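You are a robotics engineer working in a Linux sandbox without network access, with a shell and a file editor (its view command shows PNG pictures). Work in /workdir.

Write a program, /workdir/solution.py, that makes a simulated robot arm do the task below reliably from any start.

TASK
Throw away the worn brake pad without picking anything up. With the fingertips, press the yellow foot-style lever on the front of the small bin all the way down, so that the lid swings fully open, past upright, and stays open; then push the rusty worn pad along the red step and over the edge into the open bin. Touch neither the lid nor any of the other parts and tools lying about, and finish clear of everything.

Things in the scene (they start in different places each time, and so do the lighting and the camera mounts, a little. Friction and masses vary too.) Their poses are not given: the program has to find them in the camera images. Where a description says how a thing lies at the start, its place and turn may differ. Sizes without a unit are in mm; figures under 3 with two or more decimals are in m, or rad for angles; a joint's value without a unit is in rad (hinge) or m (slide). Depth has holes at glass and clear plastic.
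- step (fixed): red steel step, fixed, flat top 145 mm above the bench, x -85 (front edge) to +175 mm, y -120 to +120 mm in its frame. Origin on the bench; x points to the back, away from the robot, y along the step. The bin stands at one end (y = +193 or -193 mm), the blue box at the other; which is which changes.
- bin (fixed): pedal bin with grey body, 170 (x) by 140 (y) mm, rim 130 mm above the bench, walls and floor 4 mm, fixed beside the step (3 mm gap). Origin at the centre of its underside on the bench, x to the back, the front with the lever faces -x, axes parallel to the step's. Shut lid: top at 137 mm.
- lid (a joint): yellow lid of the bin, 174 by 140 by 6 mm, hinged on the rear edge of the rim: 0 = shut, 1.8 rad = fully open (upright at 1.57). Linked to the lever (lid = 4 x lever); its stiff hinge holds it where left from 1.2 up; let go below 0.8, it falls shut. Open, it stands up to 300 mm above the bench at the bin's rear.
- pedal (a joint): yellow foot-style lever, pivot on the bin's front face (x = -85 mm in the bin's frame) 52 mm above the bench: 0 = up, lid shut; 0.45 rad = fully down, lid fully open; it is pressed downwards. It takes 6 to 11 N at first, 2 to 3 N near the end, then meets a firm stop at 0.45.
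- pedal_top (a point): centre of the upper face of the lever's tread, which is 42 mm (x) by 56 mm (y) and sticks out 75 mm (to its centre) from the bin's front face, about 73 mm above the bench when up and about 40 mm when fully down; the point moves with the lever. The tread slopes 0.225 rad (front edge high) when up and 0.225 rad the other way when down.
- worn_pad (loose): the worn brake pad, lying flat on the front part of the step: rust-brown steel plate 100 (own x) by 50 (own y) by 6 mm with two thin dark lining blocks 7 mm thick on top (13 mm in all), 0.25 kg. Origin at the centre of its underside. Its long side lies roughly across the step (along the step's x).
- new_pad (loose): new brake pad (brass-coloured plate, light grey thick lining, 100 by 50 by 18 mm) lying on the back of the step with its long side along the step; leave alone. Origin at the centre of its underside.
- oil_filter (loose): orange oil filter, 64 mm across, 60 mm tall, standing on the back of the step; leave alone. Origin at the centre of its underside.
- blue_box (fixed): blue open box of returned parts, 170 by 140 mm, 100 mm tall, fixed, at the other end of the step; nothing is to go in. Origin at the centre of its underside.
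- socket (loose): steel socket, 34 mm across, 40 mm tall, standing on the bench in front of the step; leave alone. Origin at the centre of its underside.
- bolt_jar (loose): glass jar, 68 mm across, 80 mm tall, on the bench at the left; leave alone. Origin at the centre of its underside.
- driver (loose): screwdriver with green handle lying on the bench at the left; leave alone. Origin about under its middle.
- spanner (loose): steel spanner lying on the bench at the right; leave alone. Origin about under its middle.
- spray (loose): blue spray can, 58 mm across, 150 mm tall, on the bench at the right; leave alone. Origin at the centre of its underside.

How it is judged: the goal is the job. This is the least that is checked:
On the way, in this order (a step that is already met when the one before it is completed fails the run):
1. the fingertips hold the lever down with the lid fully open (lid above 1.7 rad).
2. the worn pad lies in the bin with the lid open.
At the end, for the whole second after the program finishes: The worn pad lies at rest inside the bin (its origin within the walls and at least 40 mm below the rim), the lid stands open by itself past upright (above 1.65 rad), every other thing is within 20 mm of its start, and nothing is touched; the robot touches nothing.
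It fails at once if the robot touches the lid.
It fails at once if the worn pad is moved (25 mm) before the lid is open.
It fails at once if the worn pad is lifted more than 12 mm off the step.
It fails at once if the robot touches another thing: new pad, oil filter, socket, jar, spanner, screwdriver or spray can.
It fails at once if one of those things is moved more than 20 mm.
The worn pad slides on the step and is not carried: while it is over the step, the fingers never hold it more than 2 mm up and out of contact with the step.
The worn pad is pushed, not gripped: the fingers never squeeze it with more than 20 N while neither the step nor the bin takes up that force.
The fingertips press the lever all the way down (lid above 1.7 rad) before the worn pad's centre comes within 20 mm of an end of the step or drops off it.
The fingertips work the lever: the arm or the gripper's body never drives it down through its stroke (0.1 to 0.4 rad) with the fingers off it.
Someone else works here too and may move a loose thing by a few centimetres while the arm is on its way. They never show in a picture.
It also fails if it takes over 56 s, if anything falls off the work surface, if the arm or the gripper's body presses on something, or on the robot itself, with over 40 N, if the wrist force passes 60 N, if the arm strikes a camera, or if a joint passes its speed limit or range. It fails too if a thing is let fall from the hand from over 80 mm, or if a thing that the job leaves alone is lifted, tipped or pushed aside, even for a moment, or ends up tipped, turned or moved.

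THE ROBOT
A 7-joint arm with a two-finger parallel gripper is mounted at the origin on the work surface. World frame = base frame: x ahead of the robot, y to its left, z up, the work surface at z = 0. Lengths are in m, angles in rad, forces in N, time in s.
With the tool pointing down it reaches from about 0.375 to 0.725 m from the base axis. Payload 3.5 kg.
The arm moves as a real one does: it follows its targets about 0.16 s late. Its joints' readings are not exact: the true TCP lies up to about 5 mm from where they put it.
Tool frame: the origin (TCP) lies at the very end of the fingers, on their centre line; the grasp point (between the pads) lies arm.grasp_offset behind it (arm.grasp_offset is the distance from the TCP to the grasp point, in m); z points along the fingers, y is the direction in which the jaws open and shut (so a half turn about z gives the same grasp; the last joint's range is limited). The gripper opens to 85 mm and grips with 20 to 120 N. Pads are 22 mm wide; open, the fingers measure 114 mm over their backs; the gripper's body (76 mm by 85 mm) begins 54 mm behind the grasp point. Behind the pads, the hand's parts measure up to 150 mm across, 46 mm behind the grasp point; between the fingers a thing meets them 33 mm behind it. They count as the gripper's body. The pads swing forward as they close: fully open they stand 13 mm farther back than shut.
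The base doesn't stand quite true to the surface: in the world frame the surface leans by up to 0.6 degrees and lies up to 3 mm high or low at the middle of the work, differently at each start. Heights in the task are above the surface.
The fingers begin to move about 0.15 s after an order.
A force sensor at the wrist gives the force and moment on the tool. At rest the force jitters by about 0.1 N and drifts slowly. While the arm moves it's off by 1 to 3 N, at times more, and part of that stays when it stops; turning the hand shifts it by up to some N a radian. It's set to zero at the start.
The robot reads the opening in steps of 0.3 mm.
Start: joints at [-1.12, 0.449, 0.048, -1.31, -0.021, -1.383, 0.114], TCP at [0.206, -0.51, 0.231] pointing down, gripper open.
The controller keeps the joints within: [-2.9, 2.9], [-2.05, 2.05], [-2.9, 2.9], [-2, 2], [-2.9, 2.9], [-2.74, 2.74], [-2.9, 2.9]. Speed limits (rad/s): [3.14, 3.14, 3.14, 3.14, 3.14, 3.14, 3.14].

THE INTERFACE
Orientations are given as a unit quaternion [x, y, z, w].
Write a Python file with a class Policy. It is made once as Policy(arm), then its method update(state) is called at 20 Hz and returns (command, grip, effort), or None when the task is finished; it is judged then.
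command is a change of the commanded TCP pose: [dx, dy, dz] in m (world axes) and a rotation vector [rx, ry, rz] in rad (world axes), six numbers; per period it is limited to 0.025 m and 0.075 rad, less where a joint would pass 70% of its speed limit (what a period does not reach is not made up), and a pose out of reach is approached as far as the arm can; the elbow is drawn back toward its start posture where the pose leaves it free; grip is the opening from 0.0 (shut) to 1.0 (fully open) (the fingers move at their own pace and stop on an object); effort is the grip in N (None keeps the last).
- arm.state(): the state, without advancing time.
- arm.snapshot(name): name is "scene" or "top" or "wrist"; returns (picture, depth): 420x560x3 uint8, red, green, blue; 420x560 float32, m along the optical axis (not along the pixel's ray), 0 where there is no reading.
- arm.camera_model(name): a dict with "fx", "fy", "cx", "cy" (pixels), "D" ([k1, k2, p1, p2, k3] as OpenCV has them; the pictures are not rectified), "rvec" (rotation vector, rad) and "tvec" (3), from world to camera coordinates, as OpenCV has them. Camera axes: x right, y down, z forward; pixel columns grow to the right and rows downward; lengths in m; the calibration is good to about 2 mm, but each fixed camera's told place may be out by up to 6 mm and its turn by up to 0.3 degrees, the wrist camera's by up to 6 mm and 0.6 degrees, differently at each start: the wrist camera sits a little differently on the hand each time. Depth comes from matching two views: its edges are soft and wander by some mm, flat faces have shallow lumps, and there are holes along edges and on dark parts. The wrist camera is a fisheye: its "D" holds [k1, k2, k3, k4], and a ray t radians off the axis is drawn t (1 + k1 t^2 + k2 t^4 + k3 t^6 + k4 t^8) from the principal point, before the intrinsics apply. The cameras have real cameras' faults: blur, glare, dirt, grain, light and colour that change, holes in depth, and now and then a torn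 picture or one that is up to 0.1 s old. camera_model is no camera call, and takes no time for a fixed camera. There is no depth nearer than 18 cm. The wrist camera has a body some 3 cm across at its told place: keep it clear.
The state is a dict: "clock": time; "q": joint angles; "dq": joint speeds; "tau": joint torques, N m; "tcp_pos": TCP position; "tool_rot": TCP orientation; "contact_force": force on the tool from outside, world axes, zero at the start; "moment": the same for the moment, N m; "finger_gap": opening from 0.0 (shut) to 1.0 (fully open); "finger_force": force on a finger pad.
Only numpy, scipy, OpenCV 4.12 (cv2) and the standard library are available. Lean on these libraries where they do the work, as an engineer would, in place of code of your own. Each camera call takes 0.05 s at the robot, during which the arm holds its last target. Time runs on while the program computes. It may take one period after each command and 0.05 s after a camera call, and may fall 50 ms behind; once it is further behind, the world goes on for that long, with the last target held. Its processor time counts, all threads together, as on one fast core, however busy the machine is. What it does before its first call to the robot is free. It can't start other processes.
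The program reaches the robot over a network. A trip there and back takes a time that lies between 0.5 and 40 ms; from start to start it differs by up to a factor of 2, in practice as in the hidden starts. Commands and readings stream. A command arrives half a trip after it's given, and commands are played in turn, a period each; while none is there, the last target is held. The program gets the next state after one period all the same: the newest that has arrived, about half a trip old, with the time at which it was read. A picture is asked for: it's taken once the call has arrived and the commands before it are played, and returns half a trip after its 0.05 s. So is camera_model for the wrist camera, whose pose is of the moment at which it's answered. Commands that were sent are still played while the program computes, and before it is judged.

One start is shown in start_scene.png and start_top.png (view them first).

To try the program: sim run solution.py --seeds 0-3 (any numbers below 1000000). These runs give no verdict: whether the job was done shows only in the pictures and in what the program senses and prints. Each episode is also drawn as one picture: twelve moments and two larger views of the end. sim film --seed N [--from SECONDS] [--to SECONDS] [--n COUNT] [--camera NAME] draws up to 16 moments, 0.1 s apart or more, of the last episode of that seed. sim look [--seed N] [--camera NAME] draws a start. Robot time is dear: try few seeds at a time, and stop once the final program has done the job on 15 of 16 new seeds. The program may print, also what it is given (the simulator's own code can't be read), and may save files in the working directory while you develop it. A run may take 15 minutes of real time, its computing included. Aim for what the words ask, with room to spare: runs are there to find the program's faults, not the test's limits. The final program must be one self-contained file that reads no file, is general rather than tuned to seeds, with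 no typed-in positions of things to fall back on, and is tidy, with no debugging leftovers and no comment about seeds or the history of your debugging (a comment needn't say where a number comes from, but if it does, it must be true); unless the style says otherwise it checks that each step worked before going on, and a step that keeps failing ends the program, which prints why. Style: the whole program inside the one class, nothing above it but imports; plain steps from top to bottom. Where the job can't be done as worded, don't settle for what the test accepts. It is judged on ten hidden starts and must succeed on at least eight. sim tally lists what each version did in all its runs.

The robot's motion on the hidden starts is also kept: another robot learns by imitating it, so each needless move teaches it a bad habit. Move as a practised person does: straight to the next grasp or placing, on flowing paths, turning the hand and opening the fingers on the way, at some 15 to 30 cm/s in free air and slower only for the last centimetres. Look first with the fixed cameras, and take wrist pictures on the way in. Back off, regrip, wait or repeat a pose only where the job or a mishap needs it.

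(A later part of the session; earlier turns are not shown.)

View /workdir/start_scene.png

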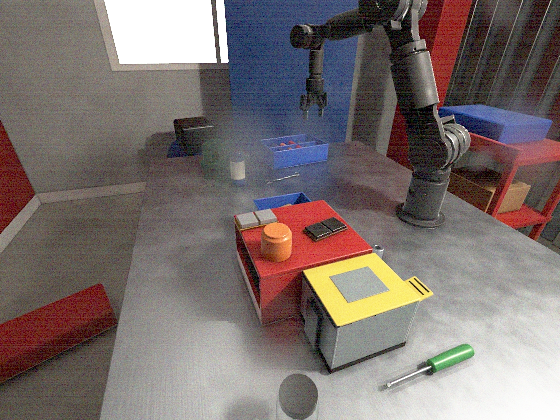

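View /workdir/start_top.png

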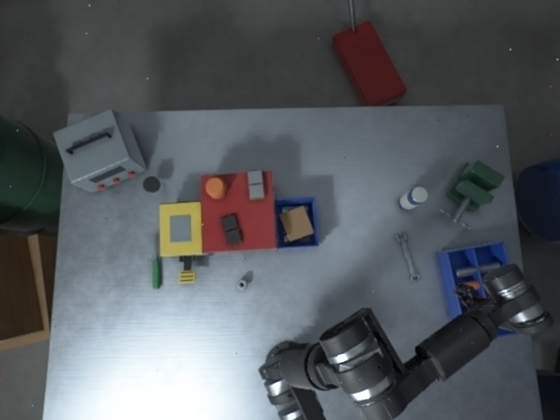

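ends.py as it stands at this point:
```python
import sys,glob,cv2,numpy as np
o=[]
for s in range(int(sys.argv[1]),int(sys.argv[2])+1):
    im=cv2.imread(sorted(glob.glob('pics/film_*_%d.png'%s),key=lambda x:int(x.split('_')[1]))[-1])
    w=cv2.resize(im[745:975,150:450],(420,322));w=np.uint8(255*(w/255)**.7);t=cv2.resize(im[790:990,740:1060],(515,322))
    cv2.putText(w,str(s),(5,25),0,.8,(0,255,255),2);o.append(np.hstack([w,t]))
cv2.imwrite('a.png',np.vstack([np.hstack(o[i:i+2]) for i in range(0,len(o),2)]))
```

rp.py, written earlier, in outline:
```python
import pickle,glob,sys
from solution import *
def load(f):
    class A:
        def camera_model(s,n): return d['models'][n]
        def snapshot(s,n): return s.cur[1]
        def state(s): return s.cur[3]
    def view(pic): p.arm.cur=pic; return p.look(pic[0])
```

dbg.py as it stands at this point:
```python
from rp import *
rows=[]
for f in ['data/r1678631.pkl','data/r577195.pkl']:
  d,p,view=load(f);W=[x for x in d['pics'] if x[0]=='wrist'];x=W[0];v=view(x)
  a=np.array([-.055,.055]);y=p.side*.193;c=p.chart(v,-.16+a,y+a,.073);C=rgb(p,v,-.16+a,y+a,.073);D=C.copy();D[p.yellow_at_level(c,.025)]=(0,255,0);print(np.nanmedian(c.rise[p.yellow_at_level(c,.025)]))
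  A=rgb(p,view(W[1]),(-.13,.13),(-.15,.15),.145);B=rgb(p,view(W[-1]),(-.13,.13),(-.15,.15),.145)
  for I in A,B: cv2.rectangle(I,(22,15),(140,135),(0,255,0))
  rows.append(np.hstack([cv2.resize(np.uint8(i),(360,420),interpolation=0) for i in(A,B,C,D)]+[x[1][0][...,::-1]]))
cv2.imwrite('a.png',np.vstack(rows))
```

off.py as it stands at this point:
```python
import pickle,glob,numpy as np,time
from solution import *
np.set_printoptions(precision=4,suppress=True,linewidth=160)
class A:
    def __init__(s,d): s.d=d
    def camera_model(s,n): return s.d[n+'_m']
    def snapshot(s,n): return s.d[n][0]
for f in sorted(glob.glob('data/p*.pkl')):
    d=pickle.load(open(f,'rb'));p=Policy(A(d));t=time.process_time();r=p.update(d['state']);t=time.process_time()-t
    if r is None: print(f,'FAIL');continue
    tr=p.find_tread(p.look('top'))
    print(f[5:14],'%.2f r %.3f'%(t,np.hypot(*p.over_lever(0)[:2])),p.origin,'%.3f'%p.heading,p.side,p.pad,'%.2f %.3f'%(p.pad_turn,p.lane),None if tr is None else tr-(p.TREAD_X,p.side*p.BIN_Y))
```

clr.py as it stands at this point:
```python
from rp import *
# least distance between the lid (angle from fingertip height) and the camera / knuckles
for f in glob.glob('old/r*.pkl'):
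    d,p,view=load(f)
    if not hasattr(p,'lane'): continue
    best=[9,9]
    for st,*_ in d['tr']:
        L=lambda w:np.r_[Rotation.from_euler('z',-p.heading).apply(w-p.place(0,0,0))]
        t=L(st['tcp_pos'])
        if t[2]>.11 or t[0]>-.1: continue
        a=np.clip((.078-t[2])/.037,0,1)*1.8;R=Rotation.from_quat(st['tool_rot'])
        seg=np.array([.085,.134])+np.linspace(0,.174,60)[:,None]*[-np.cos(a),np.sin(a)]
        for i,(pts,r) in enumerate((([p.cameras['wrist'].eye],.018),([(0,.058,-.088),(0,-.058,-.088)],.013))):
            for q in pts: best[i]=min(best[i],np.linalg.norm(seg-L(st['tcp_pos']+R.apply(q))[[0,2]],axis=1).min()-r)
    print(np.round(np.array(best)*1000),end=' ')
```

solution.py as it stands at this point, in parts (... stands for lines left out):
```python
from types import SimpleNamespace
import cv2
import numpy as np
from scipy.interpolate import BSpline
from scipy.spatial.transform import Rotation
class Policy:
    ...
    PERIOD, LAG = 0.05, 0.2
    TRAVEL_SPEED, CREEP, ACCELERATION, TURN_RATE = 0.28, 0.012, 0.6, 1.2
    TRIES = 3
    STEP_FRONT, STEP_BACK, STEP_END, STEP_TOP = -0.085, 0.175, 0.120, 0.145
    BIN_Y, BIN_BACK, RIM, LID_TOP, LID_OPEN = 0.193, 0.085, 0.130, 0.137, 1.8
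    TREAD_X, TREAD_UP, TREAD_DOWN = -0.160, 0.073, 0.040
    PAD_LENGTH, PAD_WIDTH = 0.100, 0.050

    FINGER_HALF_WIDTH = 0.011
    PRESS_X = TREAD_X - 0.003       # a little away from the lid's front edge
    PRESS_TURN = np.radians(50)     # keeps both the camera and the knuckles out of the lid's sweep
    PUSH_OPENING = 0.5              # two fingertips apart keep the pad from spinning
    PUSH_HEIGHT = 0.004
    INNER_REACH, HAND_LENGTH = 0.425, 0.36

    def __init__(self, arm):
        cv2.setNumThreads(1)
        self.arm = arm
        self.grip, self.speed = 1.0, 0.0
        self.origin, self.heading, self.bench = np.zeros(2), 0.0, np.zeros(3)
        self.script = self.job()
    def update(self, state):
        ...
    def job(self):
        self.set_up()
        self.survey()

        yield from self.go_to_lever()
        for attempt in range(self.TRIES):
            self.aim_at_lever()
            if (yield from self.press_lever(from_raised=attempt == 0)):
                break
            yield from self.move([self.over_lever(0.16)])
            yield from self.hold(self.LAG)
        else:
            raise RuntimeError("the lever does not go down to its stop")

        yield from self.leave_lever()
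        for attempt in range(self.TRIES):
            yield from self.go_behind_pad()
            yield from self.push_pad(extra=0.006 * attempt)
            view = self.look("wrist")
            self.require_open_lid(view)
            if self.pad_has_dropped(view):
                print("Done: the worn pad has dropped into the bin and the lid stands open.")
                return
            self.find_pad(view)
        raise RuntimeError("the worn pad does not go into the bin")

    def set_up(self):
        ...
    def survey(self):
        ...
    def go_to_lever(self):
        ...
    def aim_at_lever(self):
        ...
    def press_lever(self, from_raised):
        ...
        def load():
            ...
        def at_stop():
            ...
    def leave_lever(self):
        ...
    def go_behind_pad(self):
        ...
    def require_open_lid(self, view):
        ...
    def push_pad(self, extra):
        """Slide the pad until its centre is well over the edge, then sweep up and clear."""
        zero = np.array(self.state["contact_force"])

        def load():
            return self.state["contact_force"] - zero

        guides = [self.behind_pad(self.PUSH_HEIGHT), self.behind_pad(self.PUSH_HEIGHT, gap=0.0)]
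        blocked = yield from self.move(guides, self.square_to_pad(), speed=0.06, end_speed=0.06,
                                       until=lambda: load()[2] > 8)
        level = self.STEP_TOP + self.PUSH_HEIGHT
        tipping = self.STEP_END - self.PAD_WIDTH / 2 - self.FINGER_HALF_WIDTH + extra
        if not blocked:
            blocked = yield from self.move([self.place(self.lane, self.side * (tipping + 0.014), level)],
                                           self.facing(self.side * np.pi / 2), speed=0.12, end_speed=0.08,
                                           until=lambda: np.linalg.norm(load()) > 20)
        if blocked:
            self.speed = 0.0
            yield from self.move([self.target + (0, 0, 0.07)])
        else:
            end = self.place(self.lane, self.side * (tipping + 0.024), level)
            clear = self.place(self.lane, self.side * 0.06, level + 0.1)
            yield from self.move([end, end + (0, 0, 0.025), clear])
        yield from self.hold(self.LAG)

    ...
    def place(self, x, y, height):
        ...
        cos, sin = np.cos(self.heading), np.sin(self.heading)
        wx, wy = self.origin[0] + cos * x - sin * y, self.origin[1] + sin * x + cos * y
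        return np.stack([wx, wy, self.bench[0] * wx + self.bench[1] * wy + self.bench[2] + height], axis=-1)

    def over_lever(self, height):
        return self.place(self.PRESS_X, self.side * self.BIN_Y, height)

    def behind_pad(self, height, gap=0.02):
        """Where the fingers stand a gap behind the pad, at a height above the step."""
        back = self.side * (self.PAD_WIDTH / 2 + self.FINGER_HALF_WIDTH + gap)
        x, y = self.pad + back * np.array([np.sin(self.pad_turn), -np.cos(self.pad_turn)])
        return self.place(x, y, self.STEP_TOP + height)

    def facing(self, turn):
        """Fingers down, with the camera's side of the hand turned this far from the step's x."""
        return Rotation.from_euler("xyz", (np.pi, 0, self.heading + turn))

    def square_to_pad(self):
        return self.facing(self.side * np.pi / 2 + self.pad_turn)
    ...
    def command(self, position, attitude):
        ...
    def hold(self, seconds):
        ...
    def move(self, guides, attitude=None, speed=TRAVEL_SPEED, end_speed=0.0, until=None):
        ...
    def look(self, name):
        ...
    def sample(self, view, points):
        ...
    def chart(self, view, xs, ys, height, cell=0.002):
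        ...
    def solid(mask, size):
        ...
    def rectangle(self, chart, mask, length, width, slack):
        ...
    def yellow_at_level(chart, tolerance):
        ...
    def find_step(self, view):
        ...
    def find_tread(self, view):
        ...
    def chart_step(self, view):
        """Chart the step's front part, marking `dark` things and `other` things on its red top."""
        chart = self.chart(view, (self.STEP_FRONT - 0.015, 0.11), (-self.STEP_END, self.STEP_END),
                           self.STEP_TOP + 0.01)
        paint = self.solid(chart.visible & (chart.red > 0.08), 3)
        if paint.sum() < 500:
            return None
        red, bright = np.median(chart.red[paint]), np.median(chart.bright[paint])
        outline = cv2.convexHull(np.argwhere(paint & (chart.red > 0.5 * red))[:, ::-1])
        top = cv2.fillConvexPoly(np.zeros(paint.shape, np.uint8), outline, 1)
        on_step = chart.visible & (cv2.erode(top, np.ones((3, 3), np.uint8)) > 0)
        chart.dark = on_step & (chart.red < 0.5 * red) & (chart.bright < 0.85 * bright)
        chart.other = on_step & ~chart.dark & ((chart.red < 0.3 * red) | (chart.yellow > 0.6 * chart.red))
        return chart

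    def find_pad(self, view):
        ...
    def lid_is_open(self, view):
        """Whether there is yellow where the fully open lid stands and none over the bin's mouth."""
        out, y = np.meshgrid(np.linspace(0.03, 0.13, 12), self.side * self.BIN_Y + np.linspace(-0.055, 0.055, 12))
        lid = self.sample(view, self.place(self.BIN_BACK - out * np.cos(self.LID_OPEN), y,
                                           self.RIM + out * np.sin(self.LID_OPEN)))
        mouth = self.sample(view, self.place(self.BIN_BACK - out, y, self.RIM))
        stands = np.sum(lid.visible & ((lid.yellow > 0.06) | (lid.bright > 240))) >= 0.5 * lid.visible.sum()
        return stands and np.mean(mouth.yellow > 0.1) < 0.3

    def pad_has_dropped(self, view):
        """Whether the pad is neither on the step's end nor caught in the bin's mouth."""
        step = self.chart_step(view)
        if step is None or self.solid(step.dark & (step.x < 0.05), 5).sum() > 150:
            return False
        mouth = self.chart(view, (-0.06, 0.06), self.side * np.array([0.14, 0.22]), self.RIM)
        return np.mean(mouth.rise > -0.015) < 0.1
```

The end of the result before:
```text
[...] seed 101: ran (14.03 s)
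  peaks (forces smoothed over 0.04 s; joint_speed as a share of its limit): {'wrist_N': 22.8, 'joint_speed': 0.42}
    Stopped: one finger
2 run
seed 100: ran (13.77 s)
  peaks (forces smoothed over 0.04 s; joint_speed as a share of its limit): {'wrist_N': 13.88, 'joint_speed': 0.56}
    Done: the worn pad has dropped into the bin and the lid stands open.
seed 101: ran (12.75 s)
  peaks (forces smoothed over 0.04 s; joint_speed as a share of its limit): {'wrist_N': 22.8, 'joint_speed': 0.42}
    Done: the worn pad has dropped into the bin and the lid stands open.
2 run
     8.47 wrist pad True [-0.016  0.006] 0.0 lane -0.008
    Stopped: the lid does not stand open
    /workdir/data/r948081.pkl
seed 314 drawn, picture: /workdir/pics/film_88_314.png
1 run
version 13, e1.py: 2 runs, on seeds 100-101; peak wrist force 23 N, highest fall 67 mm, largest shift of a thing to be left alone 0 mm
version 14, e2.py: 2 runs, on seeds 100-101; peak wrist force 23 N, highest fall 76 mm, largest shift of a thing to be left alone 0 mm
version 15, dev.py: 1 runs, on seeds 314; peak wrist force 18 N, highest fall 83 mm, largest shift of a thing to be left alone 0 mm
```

```bash
cd /workdir; sed -e 's|self.facing(self.side \* np.pi / 2), speed=0.12, end_speed=0.08|self.facing(self.side * (np.pi / 2 - 0.45)), speed=0.12, end_speed=0.05|' solution.py > e3.py; diff e3.py solution.py; sim run e3.py --seeds 100-103 | grep -v -e drawn -e printed; sim tally | tail -1; python3 ends.py 100 103; cp a.png b.png
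cat > dbg.py <<'E'
from rp import *
for f in ['data/r948081.pkl']+glob.glob('old/r*.pkl'):
  d,p,view=load(f);o=[]
  for x in [x for x in d['pics'] if x[0]=='wrist']:
    v=view(x);out,y=np.meshgrid(np.linspace(0.03,0.13,12),p.side*.193+np.linspace(-.055,.055,12))
    l=p.sample(v,p.place(.085-out*np.cos(1.8),y,.13+out*np.sin(1.8)));m=p.sample(v,p.place(.085-out,y,.13))
    o.append('[%d %.3f|%.3f %.3f]'%(l.visible.sum(),np.median(l.yellow[l.visible]) if l.visible.any() else 0,np.median(m.yellow),np.percentile(m.yellow,75)))
  print(*o)
E
python3 dbg.py
```

View /workdir/b.png

```text
195c195
<                                            self.facing(self.side * (np.pi / 2 - 0.45)), speed=0.12, end_speed=0.05,
---
>                                            self.facing(self.side * np.pi / 2), speed=0.12, end_speed=0.08,
seed 100: ran (12.82 s)
  peaks (forces smoothed over 0.04 s; joint_speed as a share of its limit): {'wrist_N': 13.88, 'joint_speed': 0.56}
    Done: the worn pad has dropped into the bin and the lid stands open.
seed 101: ran (11.91 s, 0.06 s of it while the program computed)
  peaks (forces smoothed over 0.04 s; joint_speed as a share of its limit): {'wrist_N': 22.8, 'joint_speed': 0.42}
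    Done: the worn pad has dropped into the bin and the lid stands open.
seed 102: ran (11.95 s, 0.23 s of it while the program computed)
  peaks (forces smoothed over 0.04 s; joint_speed as a share of its limit): {'wrist_N': 17.35, 'joint_speed': 0.32}
    Done: the worn pad has dropped into the bin and the lid stands open.
seed 103: ran (13.4 s, 0.26 s of it while the program computed)
  peaks (forces smoothed over 0.04 s; joint_speed as a share of its limit): {'wrist_N': 20.19, 'joint_speed': 0.37}
    Done: the worn pad has dropped into the bin and the lid stands open.
4 run
version 16, e3.py: 4 runs, on seeds 100-103; peak wrist force 23 N, highest fall 54 mm, largest shift of a thing to be left alone 0 mm
[142 0.000|0.020 0.124] [140 0.096|-0.005 0.000] [116 0.097|-0.008 0.000] [144 0.027|0.002 0.004] [144 0.027|0.002 0.004] [144 0.027|0.002 0.003] [144 0.027|0.002 0.003]
[144 -0.006|0.047 0.182] [58 0.175|-0.007 0.000] [22 0.176|-0.008 -0.003] [141 0.188|0.000 0.008]
[141 0.000|0.078 0.189] [124 0.000|0.073 0.192] [143 0.195|-0.013 -0.008] [125 0.196|-0.013 -0.008] [143 0.174|-0.005 0.013]
[141 -0.003|0.092 0.149] [124 -0.003|0.014 0.140] [92 0.079|0.002 0.004] [56 0.135|0.002 0.003] [51 0.098|0.003 0.005] [49 0.097|0.003 0.004]
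[139 -0.014|0.000 0.077] [120 -0.012|0.000 0.073] [144 0.173|-0.028 -0.018] [144 0.171|-0.032 -0.022] [142 0.155|-0.012 0.008]
[126 0.014|0.038 0.122] [107 0.014|-0.003 0.074] [141 0.183|-0.010 0.000] [139 0.184|-0.011 0.000] [136 0.187|-0.012 0.000] [141 0.187|0.000 0.017]
[138 0.002|0.118 0.195] [142 0.202|0.000 0.007] [125 0.201|0.000 0.003] [144 0.199|0.002 0.026]
[134 0.006|0.166 0.186] [115 0.007|0.006 0.186] [130 0.176|0.008 0.012] [107 0.178|0.008 0.012] [143 0.176|0.003 0.008]
[126 -0.005|0.089 0.175] [102 -0.003|0.003 0.175] [143 0.168|-0.012 0.017] [128 0.166|-0.010 0.008] [143 0.158|-0.008 0.033]
[140 -0.005|0.065 0.079] [122 -0.005|0.017 0.078] [107 0.156|-0.017 -0.007] [50 0.050|-0.003 0.000] [46 0.043|-0.002 0.000] [39 0.040|-0.003 0.000]
[142 0.004|0.126 0.172] [124 0.004|0.031 0.170] [144 0.162|-0.006 -0.003] [137 0.163|-0.006 0.000] [142 0.169|0.000 0.010]
[138 0.000|0.124 0.168] [89 0.100|-0.009 -0.005] [46 0.096|-0.009 -0.005] [144 0.118|-0.006 0.000]
[144 0.010|0.170 0.194] [131 0.175|-0.019 0.000] [106 0.179|-0.021 -0.009] [141 0.168|-0.005 0.017]
[141 0.013|0.100 0.135] [78 0.149|0.014 0.016] [36 0.144|0.014 0.017] [144 0.116|0.015 0.018]
[143 0.000|0.052 0.176] [144 0.193|-0.006 0.001] [144 0.192|-0.008 0.000] [144 0.199|0.018 0.043]
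```

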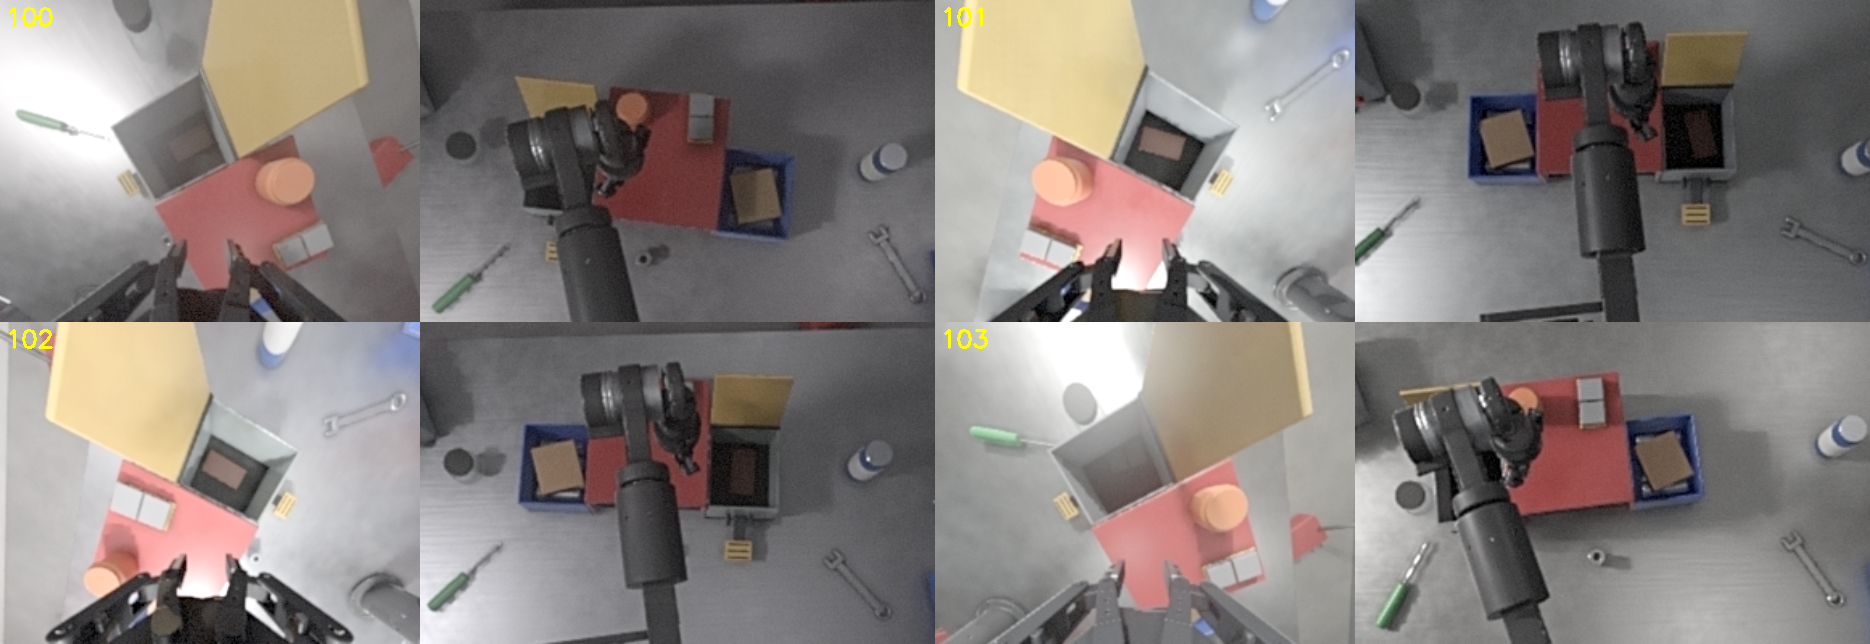

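```bash
cd /workdir; python3 - <<'E'
s=open('solution.py').read()
def rep(a,b):
    global s
    assert a in s,a; s=s.replace(a,b)
a=s.index('        level = self.STEP_TOP + self.PUSH_HEIGHT');b=s.index('        yield from self.hold(self.LAG)\n\n    # ---')
s=s[:a]+'''        turn = -self.side * self.CORNER_FIRST

        def overhang(distance, height=self.PUSH_HEIGHT):
            return self.behind((self.lane, self.side * (self.STEP_END + distance + extra)), turn, height, 0.0)

        if not blocked:
            blocked = yield from self.move([overhang(0.011)], self.facing(self.side * np.pi / 2 + turn), speed=0.12,
                                           end_speed=0.05, until=lambda: np.linalg.norm(load()) > 20)
        if blocked:
            self.speed = 0.0
            yield from self.move([self.target + (0, 0, 0.07)])
        else:
            yield from self.move([overhang(0.021), overhang(0.021, 0.03), overhang(-0.025, 0.1)])
'''+s[b:]
rep('"""Slide the pad until its centre is well over the edge, then sweep up and clear."""','"""Slide the pad, turning it, until its centre is well over the edge; then sweep up and clear."""')
rep('''    PUSH_HEIGHT = 0.004
''','''    PUSH_HEIGHT = 0.004
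    CORNER_FIRST = np.radians(26)   # so turned, the pad slides down over the edge and falls less far
''')
a=s.index('    def behind_pad');b=s.index('    def facing')
s=s[:a]+'''    def behind(self, centre, turn, height, gap):
        """Where the fingers stand a gap behind a pad that lies so, at a height above the step."""
        back = self.side * (self.PAD_WIDTH / 2 + self.FINGER_HALF_WIDTH + gap)
        return self.place(centre[0] + back * np.sin(turn), centre[1] - back * np.cos(turn), self.STEP_TOP + height)

    def behind_pad(self, height, gap=0.02):
        return self.behind(self.pad, self.pad_turn, height, gap)

'''+s[b:]
rep('"""Whether there is yellow where the fully open lid stands and none over the bin\'s mouth."""','"""Whether the lid\'s yellow shows where it stands when open rather than over the bin\'s mouth."""')
a=s.index('        stands = np.sum');b=s.index('    def pad_has_dropped')
s=s[:a]+'''        standing = np.median(lid.yellow[lid.visible]) if lid.visible.any() else 0.0
        return np.percentile(mouth.yellow, 75) < min(standing + 0.02, 0.1)

'''+s[b:]
rep("paint = self.solid(chart.visible & (chart.red > 0.08), 3)","reddest = np.percentile(np.where(chart.visible, chart.red, 0), 90)\n        paint = self.solid(chart.visible & (chart.red > max(0.3 * reddest, 0.02)), 3)")
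open('solution.py','w').write(s)
E
cat > hz.py <<'E'
from rp import *
rng=np.random.default_rng(0)
R={}
for f in ['data/r948081.pkl']+glob.glob('old/r*.pkl'):
  d,p,view=load(f);W=[x for x in d['pics'] if x[0]=='wrist']
  if f[0]=='d': v=view(W[-1]);print('314',p.lid_is_open(v),p.pad_has_dropped(v));keep=[W[1][1][0],W[-1][1][0]]
  for x in W:
    if not p.find_pad(view(x)): continue
    ref=p.pad.copy()
    for kind in 'uniform','spot':
     for a in (.3,.5,.7,.8):
      w=np.full((420,560,1),a)
      if kind=='spot': yy,xx=np.mgrid[:420,:560];w=w*np.exp(-((xx-280-rng.uniform(-80,80))**2+(yy-170-rng.uniform(-80,80))**2)/2/70**2)[...,None]
      im=np.uint8(x[1][0]*(1-w)+215*w);v=view((x[0],(im,x[1][1]),x[2],x[3]))
      ok=p.find_pad(v);R.setdefault((kind,a),[]).append((ok,np.linalg.norm(p.pad-ref) if ok else 0,p.lid_is_open(v),p.lane if ok else 0))
for k,v in R.items(): v=np.array(v,float);print(k,len(v),'found',v[:,0].sum(),'maxerr %.4f'%v[:,1].max(),'lid',v[:,2].sum(),'lane',v[:,3].min())
cv2.imwrite('a.png',np.hstack(keep)[...,::-1])
E
python3 hz.py; python3 off.py | grep -c FAIL
```

View /workdir/a.png

```text
314 True True
('uniform', 0.3) 38 found 36.0 maxerr 0.0076 lid 35.0 lane -0.008
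('uniform', 0.5) 38 found 32.0 maxerr 0.0040 lid 35.0 lane -0.008
('uniform', 0.7) 38 found 19.0 maxerr 0.0141 lid 35.0 lane -0.008
('uniform', 0.8) 38 found 0.0 maxerr 0.0000 lid 35.0 lane 0.0
('spot', 0.3) 38 found 37.0 maxerr 0.0032 lid 35.0 lane -0.008
('spot', 0.5) 38 found 37.0 maxerr 0.0065 lid 35.0 lane -0.008
('spot', 0.7) 38 found 36.0 maxerr 0.0113 lid 35.0 lane -0.01399999999999987
('spot', 0.8) 38 found 32.0 maxerr 0.0289 lid 35.0 lane -0.022
0
```

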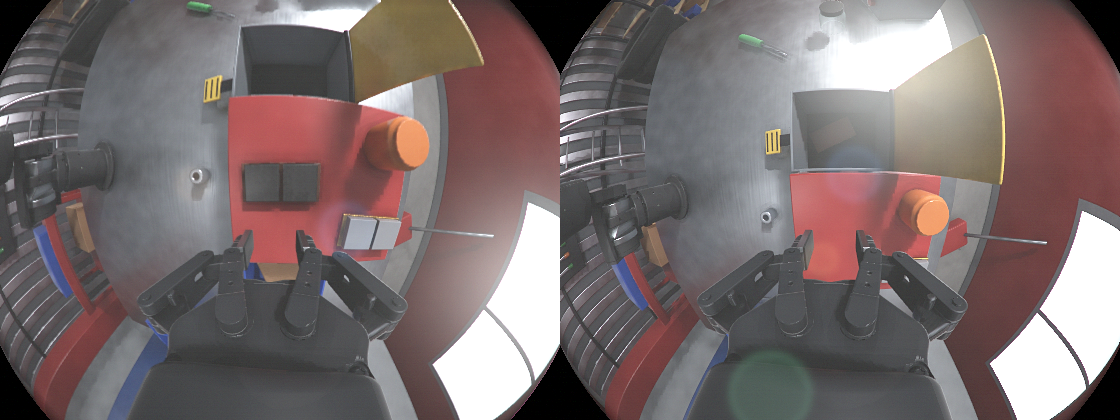

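```bash
cd /workdir; cat solution.py hook.py > f1.py; cat >> f1.py <<'E'
_R=Policy
class Policy(_R):
    def survey(s): _R.survey(s); s.pad=s.pad+(0.02,s.side*0.035)
    def push_pad(s,extra): yield from _R.push_pad(s,extra if extra else -0.032)
E
sim run f1.py --seeds 106 | grep -v -e printed -e drawn; sim run solution.py --seeds 400-407 | grep -v -e printed -e drawn | sed 's/(forces.*limit)//'; python3 ends.py 400 407; sim tally | tail -2
```

View /workdir/a.png

```text
seed 106: ran (15.34 s, 0.06 s of it while the program computed)
  peaks (forces smoothed over 0.04 s; joint_speed as a share of its limit): {'wrist_N': 14.97, 'joint_speed': 0.47}
      top tread [ 0.012 -0.   ]
     0.00 top pad True [-0.0279 -0.0119] 0.153 lane -0.008
      wrist tread [0.002 0.001]
      press True side 1 r 0.458 q4 -1.904 dz 0.0040 meas-cmd 0.0011 F 8.6
     7.83 wrist pad True [-0.0262 -0.0083] 0.133 lane -0.008
     8.31 wrist pad True [-0.0289 -0.0152] 0.138 lane -0.022
     10.94 wrist pad True [-0.0202  0.1006] -0.464 lane -0.008
     11.57 wrist pad True [-0.02   0.102] -0.464 lane -0.008
     11.91 wrist pad True [-0.0196  0.1008] -0.464 lane -0.008
    Done: the worn pad has dropped into the bin and the lid stands open.
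    /workdir/data/r540512.pkl
1 run
seed 400: ran (12.91 s, 0.23 s of it while the program computed)
  peaks : {'wrist_N': 16.56, 'joint_speed': 0.52}
    Done: the worn pad has dropped into the bin and the lid stands open.
seed 401: ran (13.65 s, 0.18 s of it while the program computed)
  peaks : {'wrist_N': 15.7, 'joint_speed': 0.44}
    Done: the worn pad has dropped into the bin and the lid stands open.
seed 402: ran (12.16 s, 0.22 s of it while the program computed)
  peaks : {'wrist_N': 20.2, 'joint_speed': 0.38}
    Done: the worn pad has dropped into the bin and the lid stands open.
seed 403: ran (13.39 s, 0.23 s of it while the program computed)
  peaks : {'wrist_N': 21.55, 'joint_speed': 0.4}
    Done: the worn pad has dropped into the bin and the lid stands open.
seed 404: ran (12.91 s, 0.05 s of it while the program computed)
  peaks : {'wrist_N': 17.4, 'joint_speed': 0.43}
    Done: the worn pad has dropped into the bin and the lid stands open.
seed 405: ran (12.94 s, 0.23 s of it while the program computed)
  peaks : {'wrist_N': 23.54, 'joint_speed': 0.37}
    Done: the worn pad has dropped into the bin and the lid stands open.
seed 406: ran (12.18 s, 0.33 s of it while the program computed)
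  peaks : {'wrist_N': 19.41, 'joint_speed': 0.43}
    Done: the worn pad has dropped into the bin and the lid stands open.
seed 407: ran (12.84 s, 0.28 s of it while the program computed)
  peaks : {'wrist_N': 21.88, 'joint_speed': 0.43}
    Done: the worn pad has dropped into the bin and the lid stands open.
8 run
version 17, f1.py: 1 runs, on seeds 106; peak wrist force 15 N, highest fall 52 mm, largest shift of a thing to be left alone 0 mm
version 18, solution.py as it stands: 8 runs, on seeds 400-407; peak wrist force 24 N, highest fall 66 mm, largest shift of a thing to be left alone 0 mm
```

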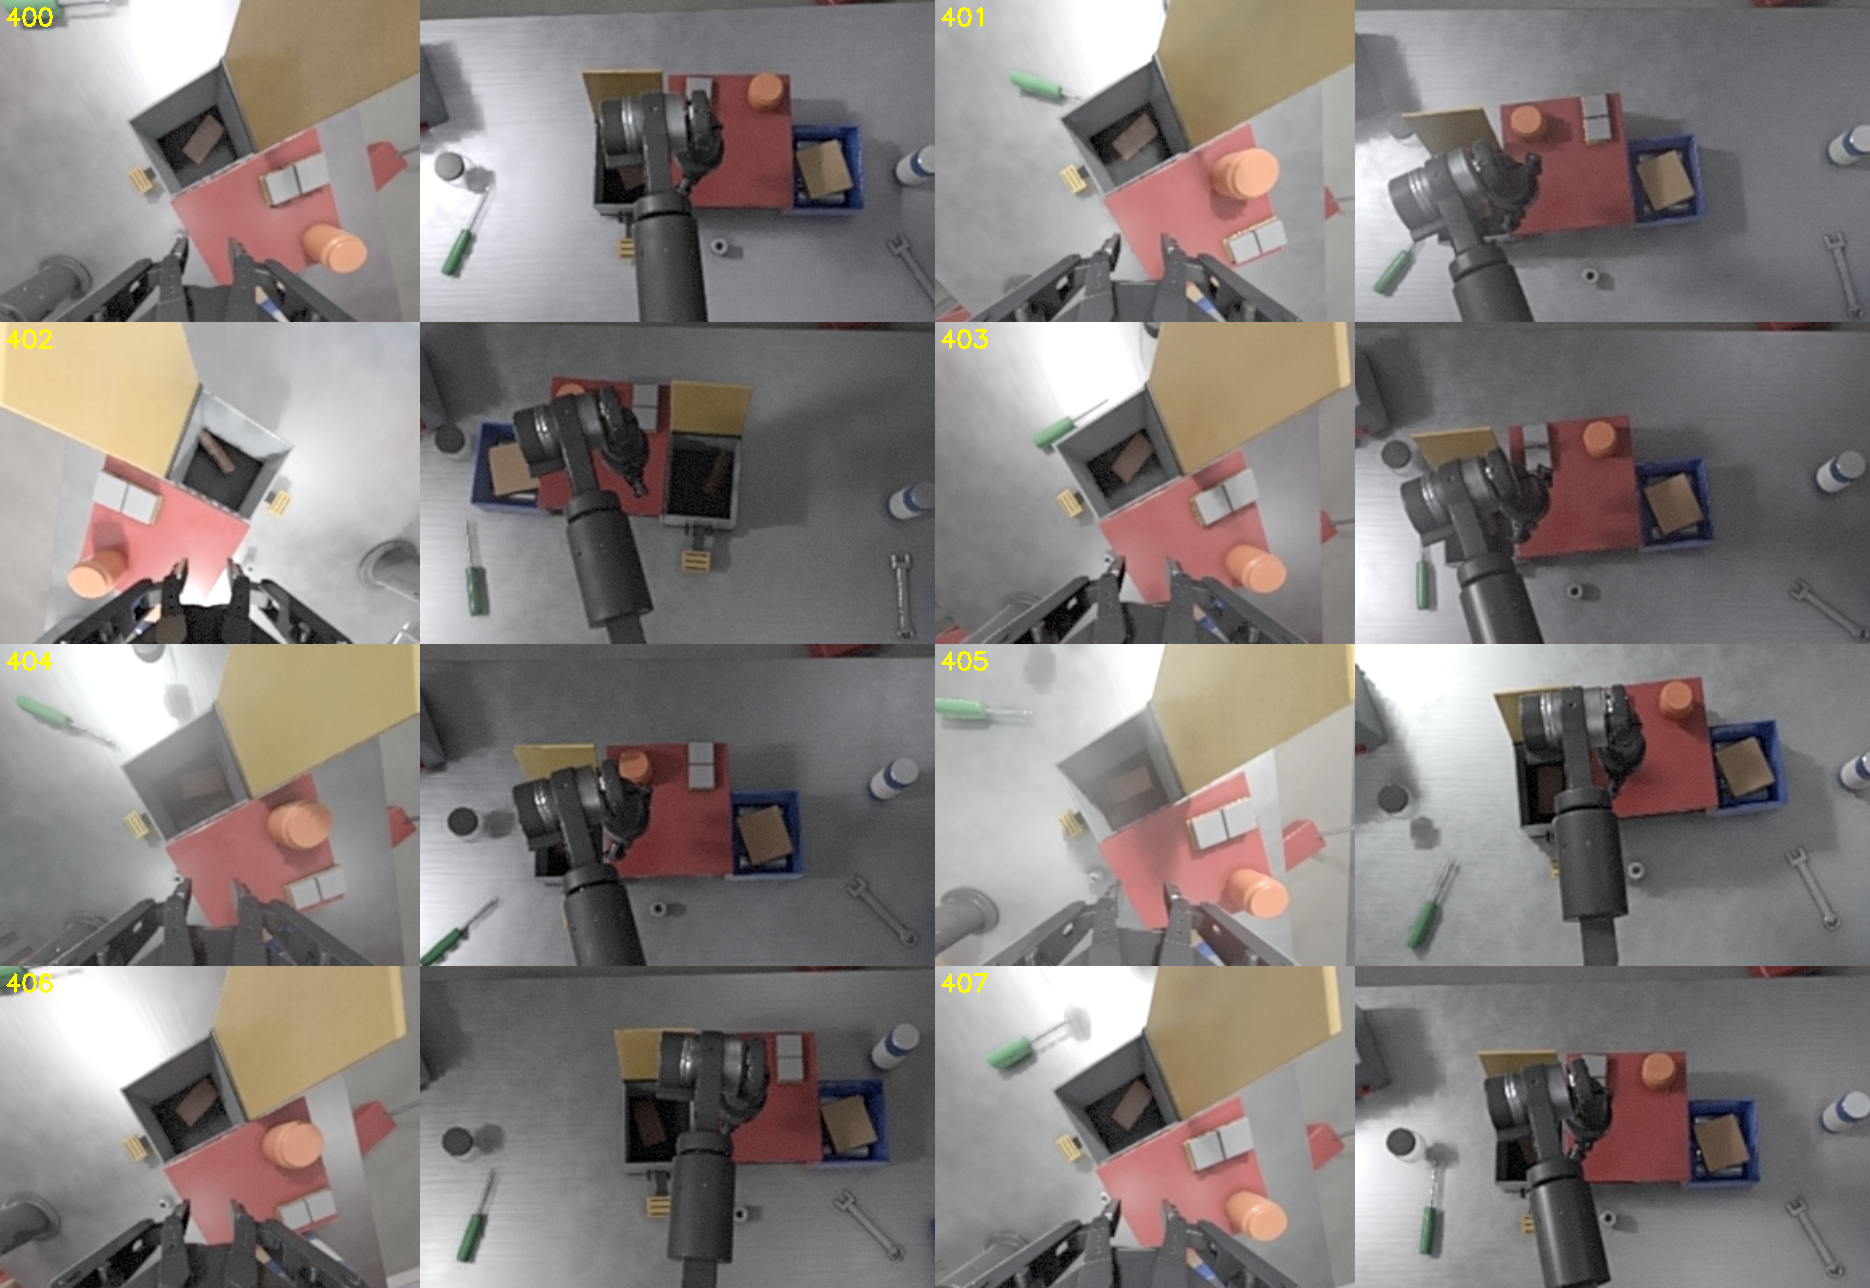

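```bash
cd /workdir; sim run solution.py --seeds 408-415 | grep -v -e printed -e drawn | sed 's/(forces.*limit)//'; python3 ends.py 408 415; sim tally | tail -1; awk 'length>120' solution.py; sed -n '/def push_pad/,/def facing/p' solution.py
```

View /workdir/a.png

```text
seed 408: ran (11.72 s, 0.52 s of it while the program computed)
  peaks : {'wrist_N': 19.37, 'joint_speed': 0.44}
    Done: the worn pad has dropped into the bin and the lid stands open.
seed 409: ran (11.67 s, 0.47 s of it while the program computed)
  peaks : {'wrist_N': 22.11, 'joint_speed': 0.5}
    Done: the worn pad has dropped into the bin and the lid stands open.
seed 410: ran (13.37 s, 0.3 s of it while the program computed)
  peaks : {'wrist_N': 12.79, 'joint_speed': 0.36}
    Done: the worn pad has dropped into the bin and the lid stands open.
seed 411: ran (12.09 s, 0.58 s of it while the program computed)
  peaks : {'wrist_N': 21.56, 'joint_speed': 0.54}
    Done: the worn pad has dropped into the bin and the lid stands open.
seed 412: ran (11.11 s)
  peaks : {'wrist_N': 19.86, 'joint_speed': 0.47}
    Done: the worn pad has dropped into the bin and the lid stands open.
seed 413: ran (11.19 s)
  peaks : {'wrist_N': 20.08, 'joint_speed': 0.46}
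    Done: the worn pad has dropped into the bin and the lid stands open.
seed 414: ran (13.42 s, 0.27 s of it while the program computed)
  peaks : {'wrist_N': 17.84, 'joint_speed': 0.47}
    Done: the worn pad has dropped into the bin and the lid stands open.
seed 415: ran (11.29 s, 0.23 s of it while the program computed)
  peaks : {'wrist_N': 23.82, 'joint_speed': 0.4}
    Done: the worn pad has dropped into the bin and the lid stands open.
8 run
version 18, solution.py as it stands: 16 runs, on seeds 400-415; peak wrist force 24 N, highest fall 66 mm, largest shift of a thing to be left alone 0 mm
    def push_pad(self, extra):
        """Slide the pad, turning it, until its centre is well over the edge; then sweep up and clear."""
        zero = np.array(self.state["contact_force"])

        def load():
            return self.state["contact_force"] - zero

        guides = [self.behind_pad(self.PUSH_HEIGHT), self.behind_pad(self.PUSH_HEIGHT, gap=0.0)]
        blocked = yield from self.move(guides, self.square_to_pad(), speed=0.06, end_speed=0.06,
                                       until=lambda: load()[2] > 8)
        turn = -self.side * self.CORNER_FIRST

        def overhang(distance, height=self.PUSH_HEIGHT):
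            return self.behind((self.lane, self.side * (self.STEP_END + distance + extra)), turn, height, 0.0)

        if not blocked:
            blocked = yield from self.move([overhang(0.011)], self.facing(self.side * np.pi / 2 + turn), speed=0.12,
                                           end_speed=0.05, until=lambda: np.linalg.norm(load()) > 20)
        if blocked:
            self.speed = 0.0
            yield from self.move([self.target + (0, 0, 0.07)])
        else:
            yield from self.move([overhang(0.021), overhang(0.021, 0.03), overhang(-0.025, 0.1)])
        yield from self.hold(self.LAG)

    # ------------------------------------------------------------------ places

    def place(self, x, y, height):
        """World point(s) for coordinates in the step's frame."""
        cos, sin = np.cos(self.heading), np.sin(self.heading)
        wx, wy = self.origin[0] + cos * x - sin * y, self.origin[1] + sin * x + cos * y
        return np.stack([wx, wy, self.bench[0] * wx + self.bench[1] * wy + self.bench[2] + height], axis=-1)

    def over_lever(self, height):
        return self.place(self.PRESS_X, self.side * self.BIN_Y, height)

    def behind(self, centre, turn, height, gap):
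        """Where the fingers stand a gap behind a pad that lies so, at a height above the step."""
        back = self.side * (self.PAD_WIDTH / 2 + self.FINGER_HALF_WIDTH + gap)
        return self.place(centre[0] + back * np.sin(turn), centre[1] - back * np.cos(turn), self.STEP_TOP + height)

    def behind_pad(self, height, gap=0.02):
        return self.behind(self.pad, self.pad_turn, height, gap)

    def facing(self, turn):
```

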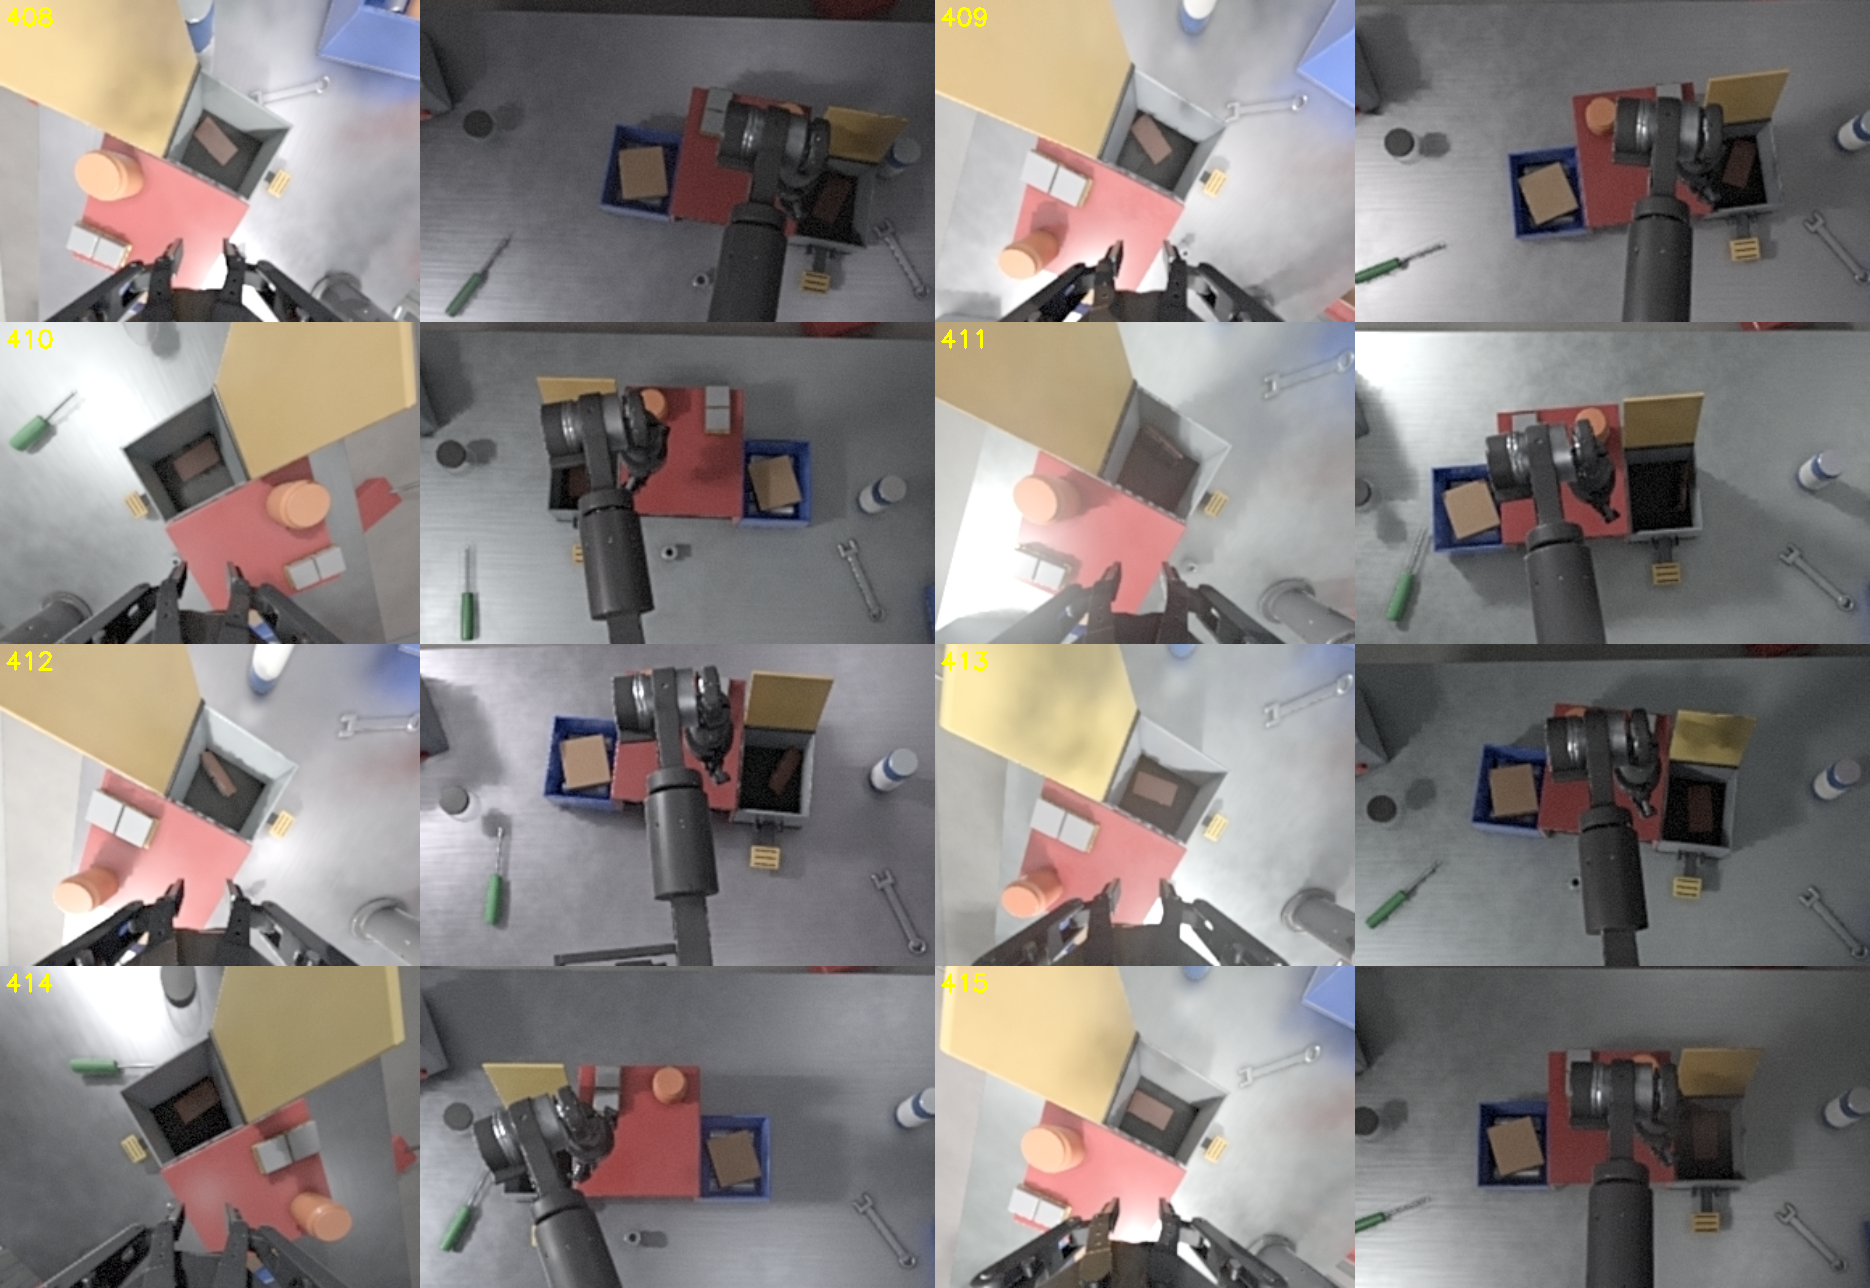

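```bash
cd /workdir; sim film --seed 411 --from 10.0 --to 12.05 --n 8 --camera wrist; sim film --seed 412 --from 9.0 --to 11.1 --n 8 --camera wrist; sim film --seed 402 --from 10.05 --to 12.15 --n 8 --camera wrist; python3 - <<'E'
import glob,cv2,numpy as np
f=sorted(glob.glob('pics/part_*'),key=lambda x:int(x.split('_')[1]))[-3:]
rows=[]
for x in f:
    im=cv2.imread(x);t=[im[r*300:r*300+300,c*400:c*400+400] for r in range(3) for c in range(3)][:8]
    o=[]
    for i in t:
        w=cv2.resize(i[50:170,150:270],(240,240),interpolation=cv2.INTER_CUBIC);w=np.uint8(255*(w/255)**.75);w[:16,:80]=i[:16,:80];o.append(w)
    rows.append(np.hstack(o))
cv2.imwrite('a.png',np.vstack(rows))
E
```

View /workdir/a.png

```text
picture: /workdir/pics/part_6_411.png
picture: /workdir/pics/part_7_412.png
picture: /workdir/pics/part_8_402.png
```

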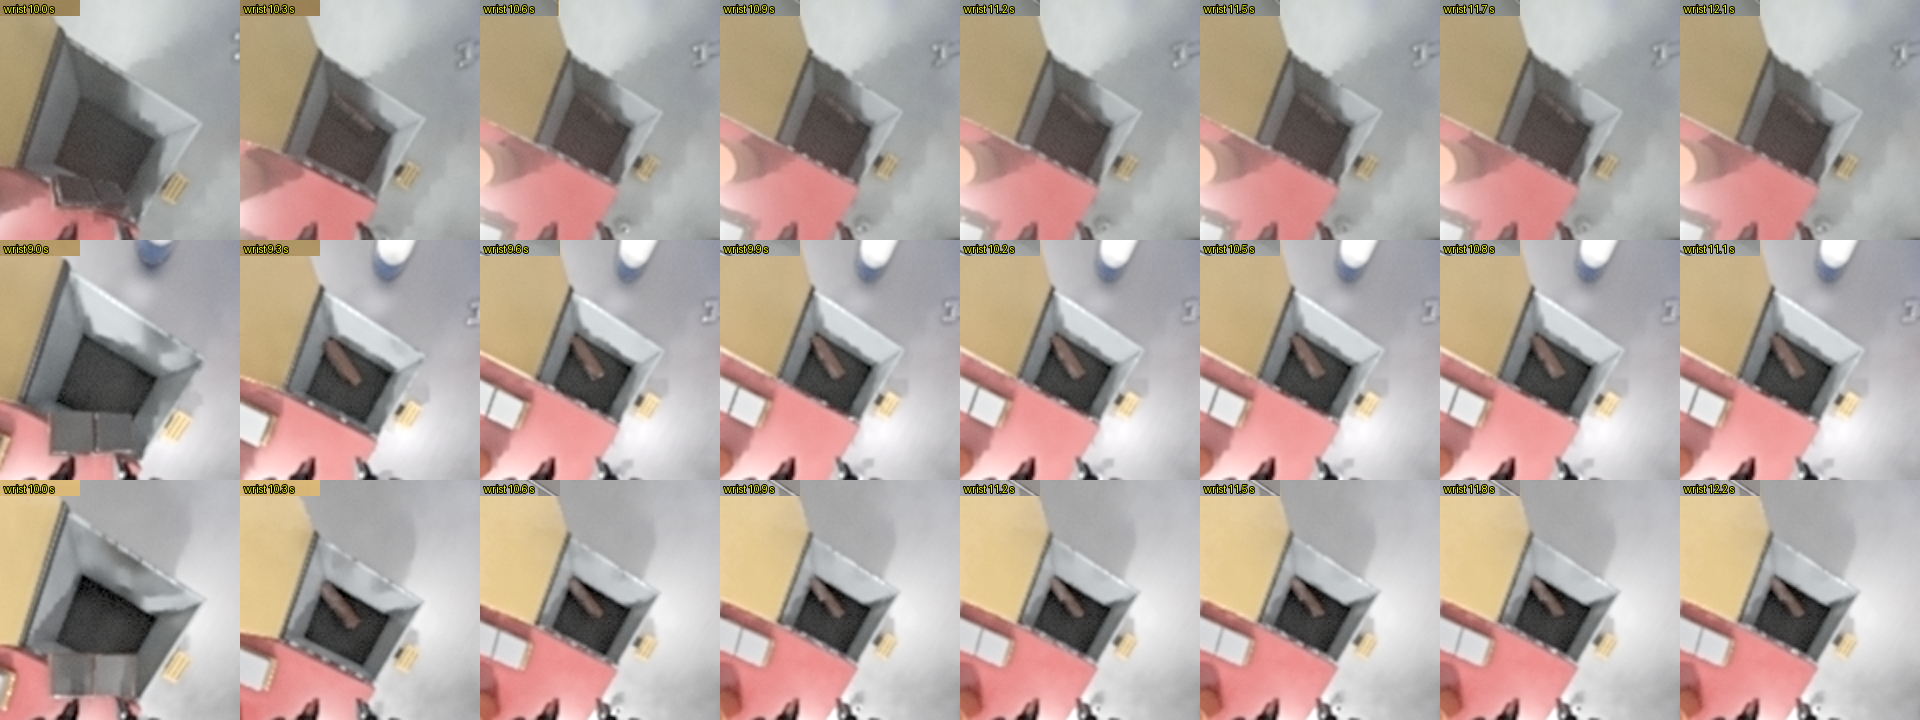

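```bash
cd /workdir; mkdir -p dev; for f in *.py; do [ $f = solution.py ] || mv $f dev/; done; mv data old dev/; rm -f a.png b.png c.png d.png t; ls; sim tally | tail -1
```

```text
dev
pics
solution.py
start_scene.png
start_top.png
version 18, solution.py as it stands: 16 runs, on seeds 400-415; peak wrist force 24 N, highest fall 66 mm, largest shift of a thing to be left alone 0 mm
```

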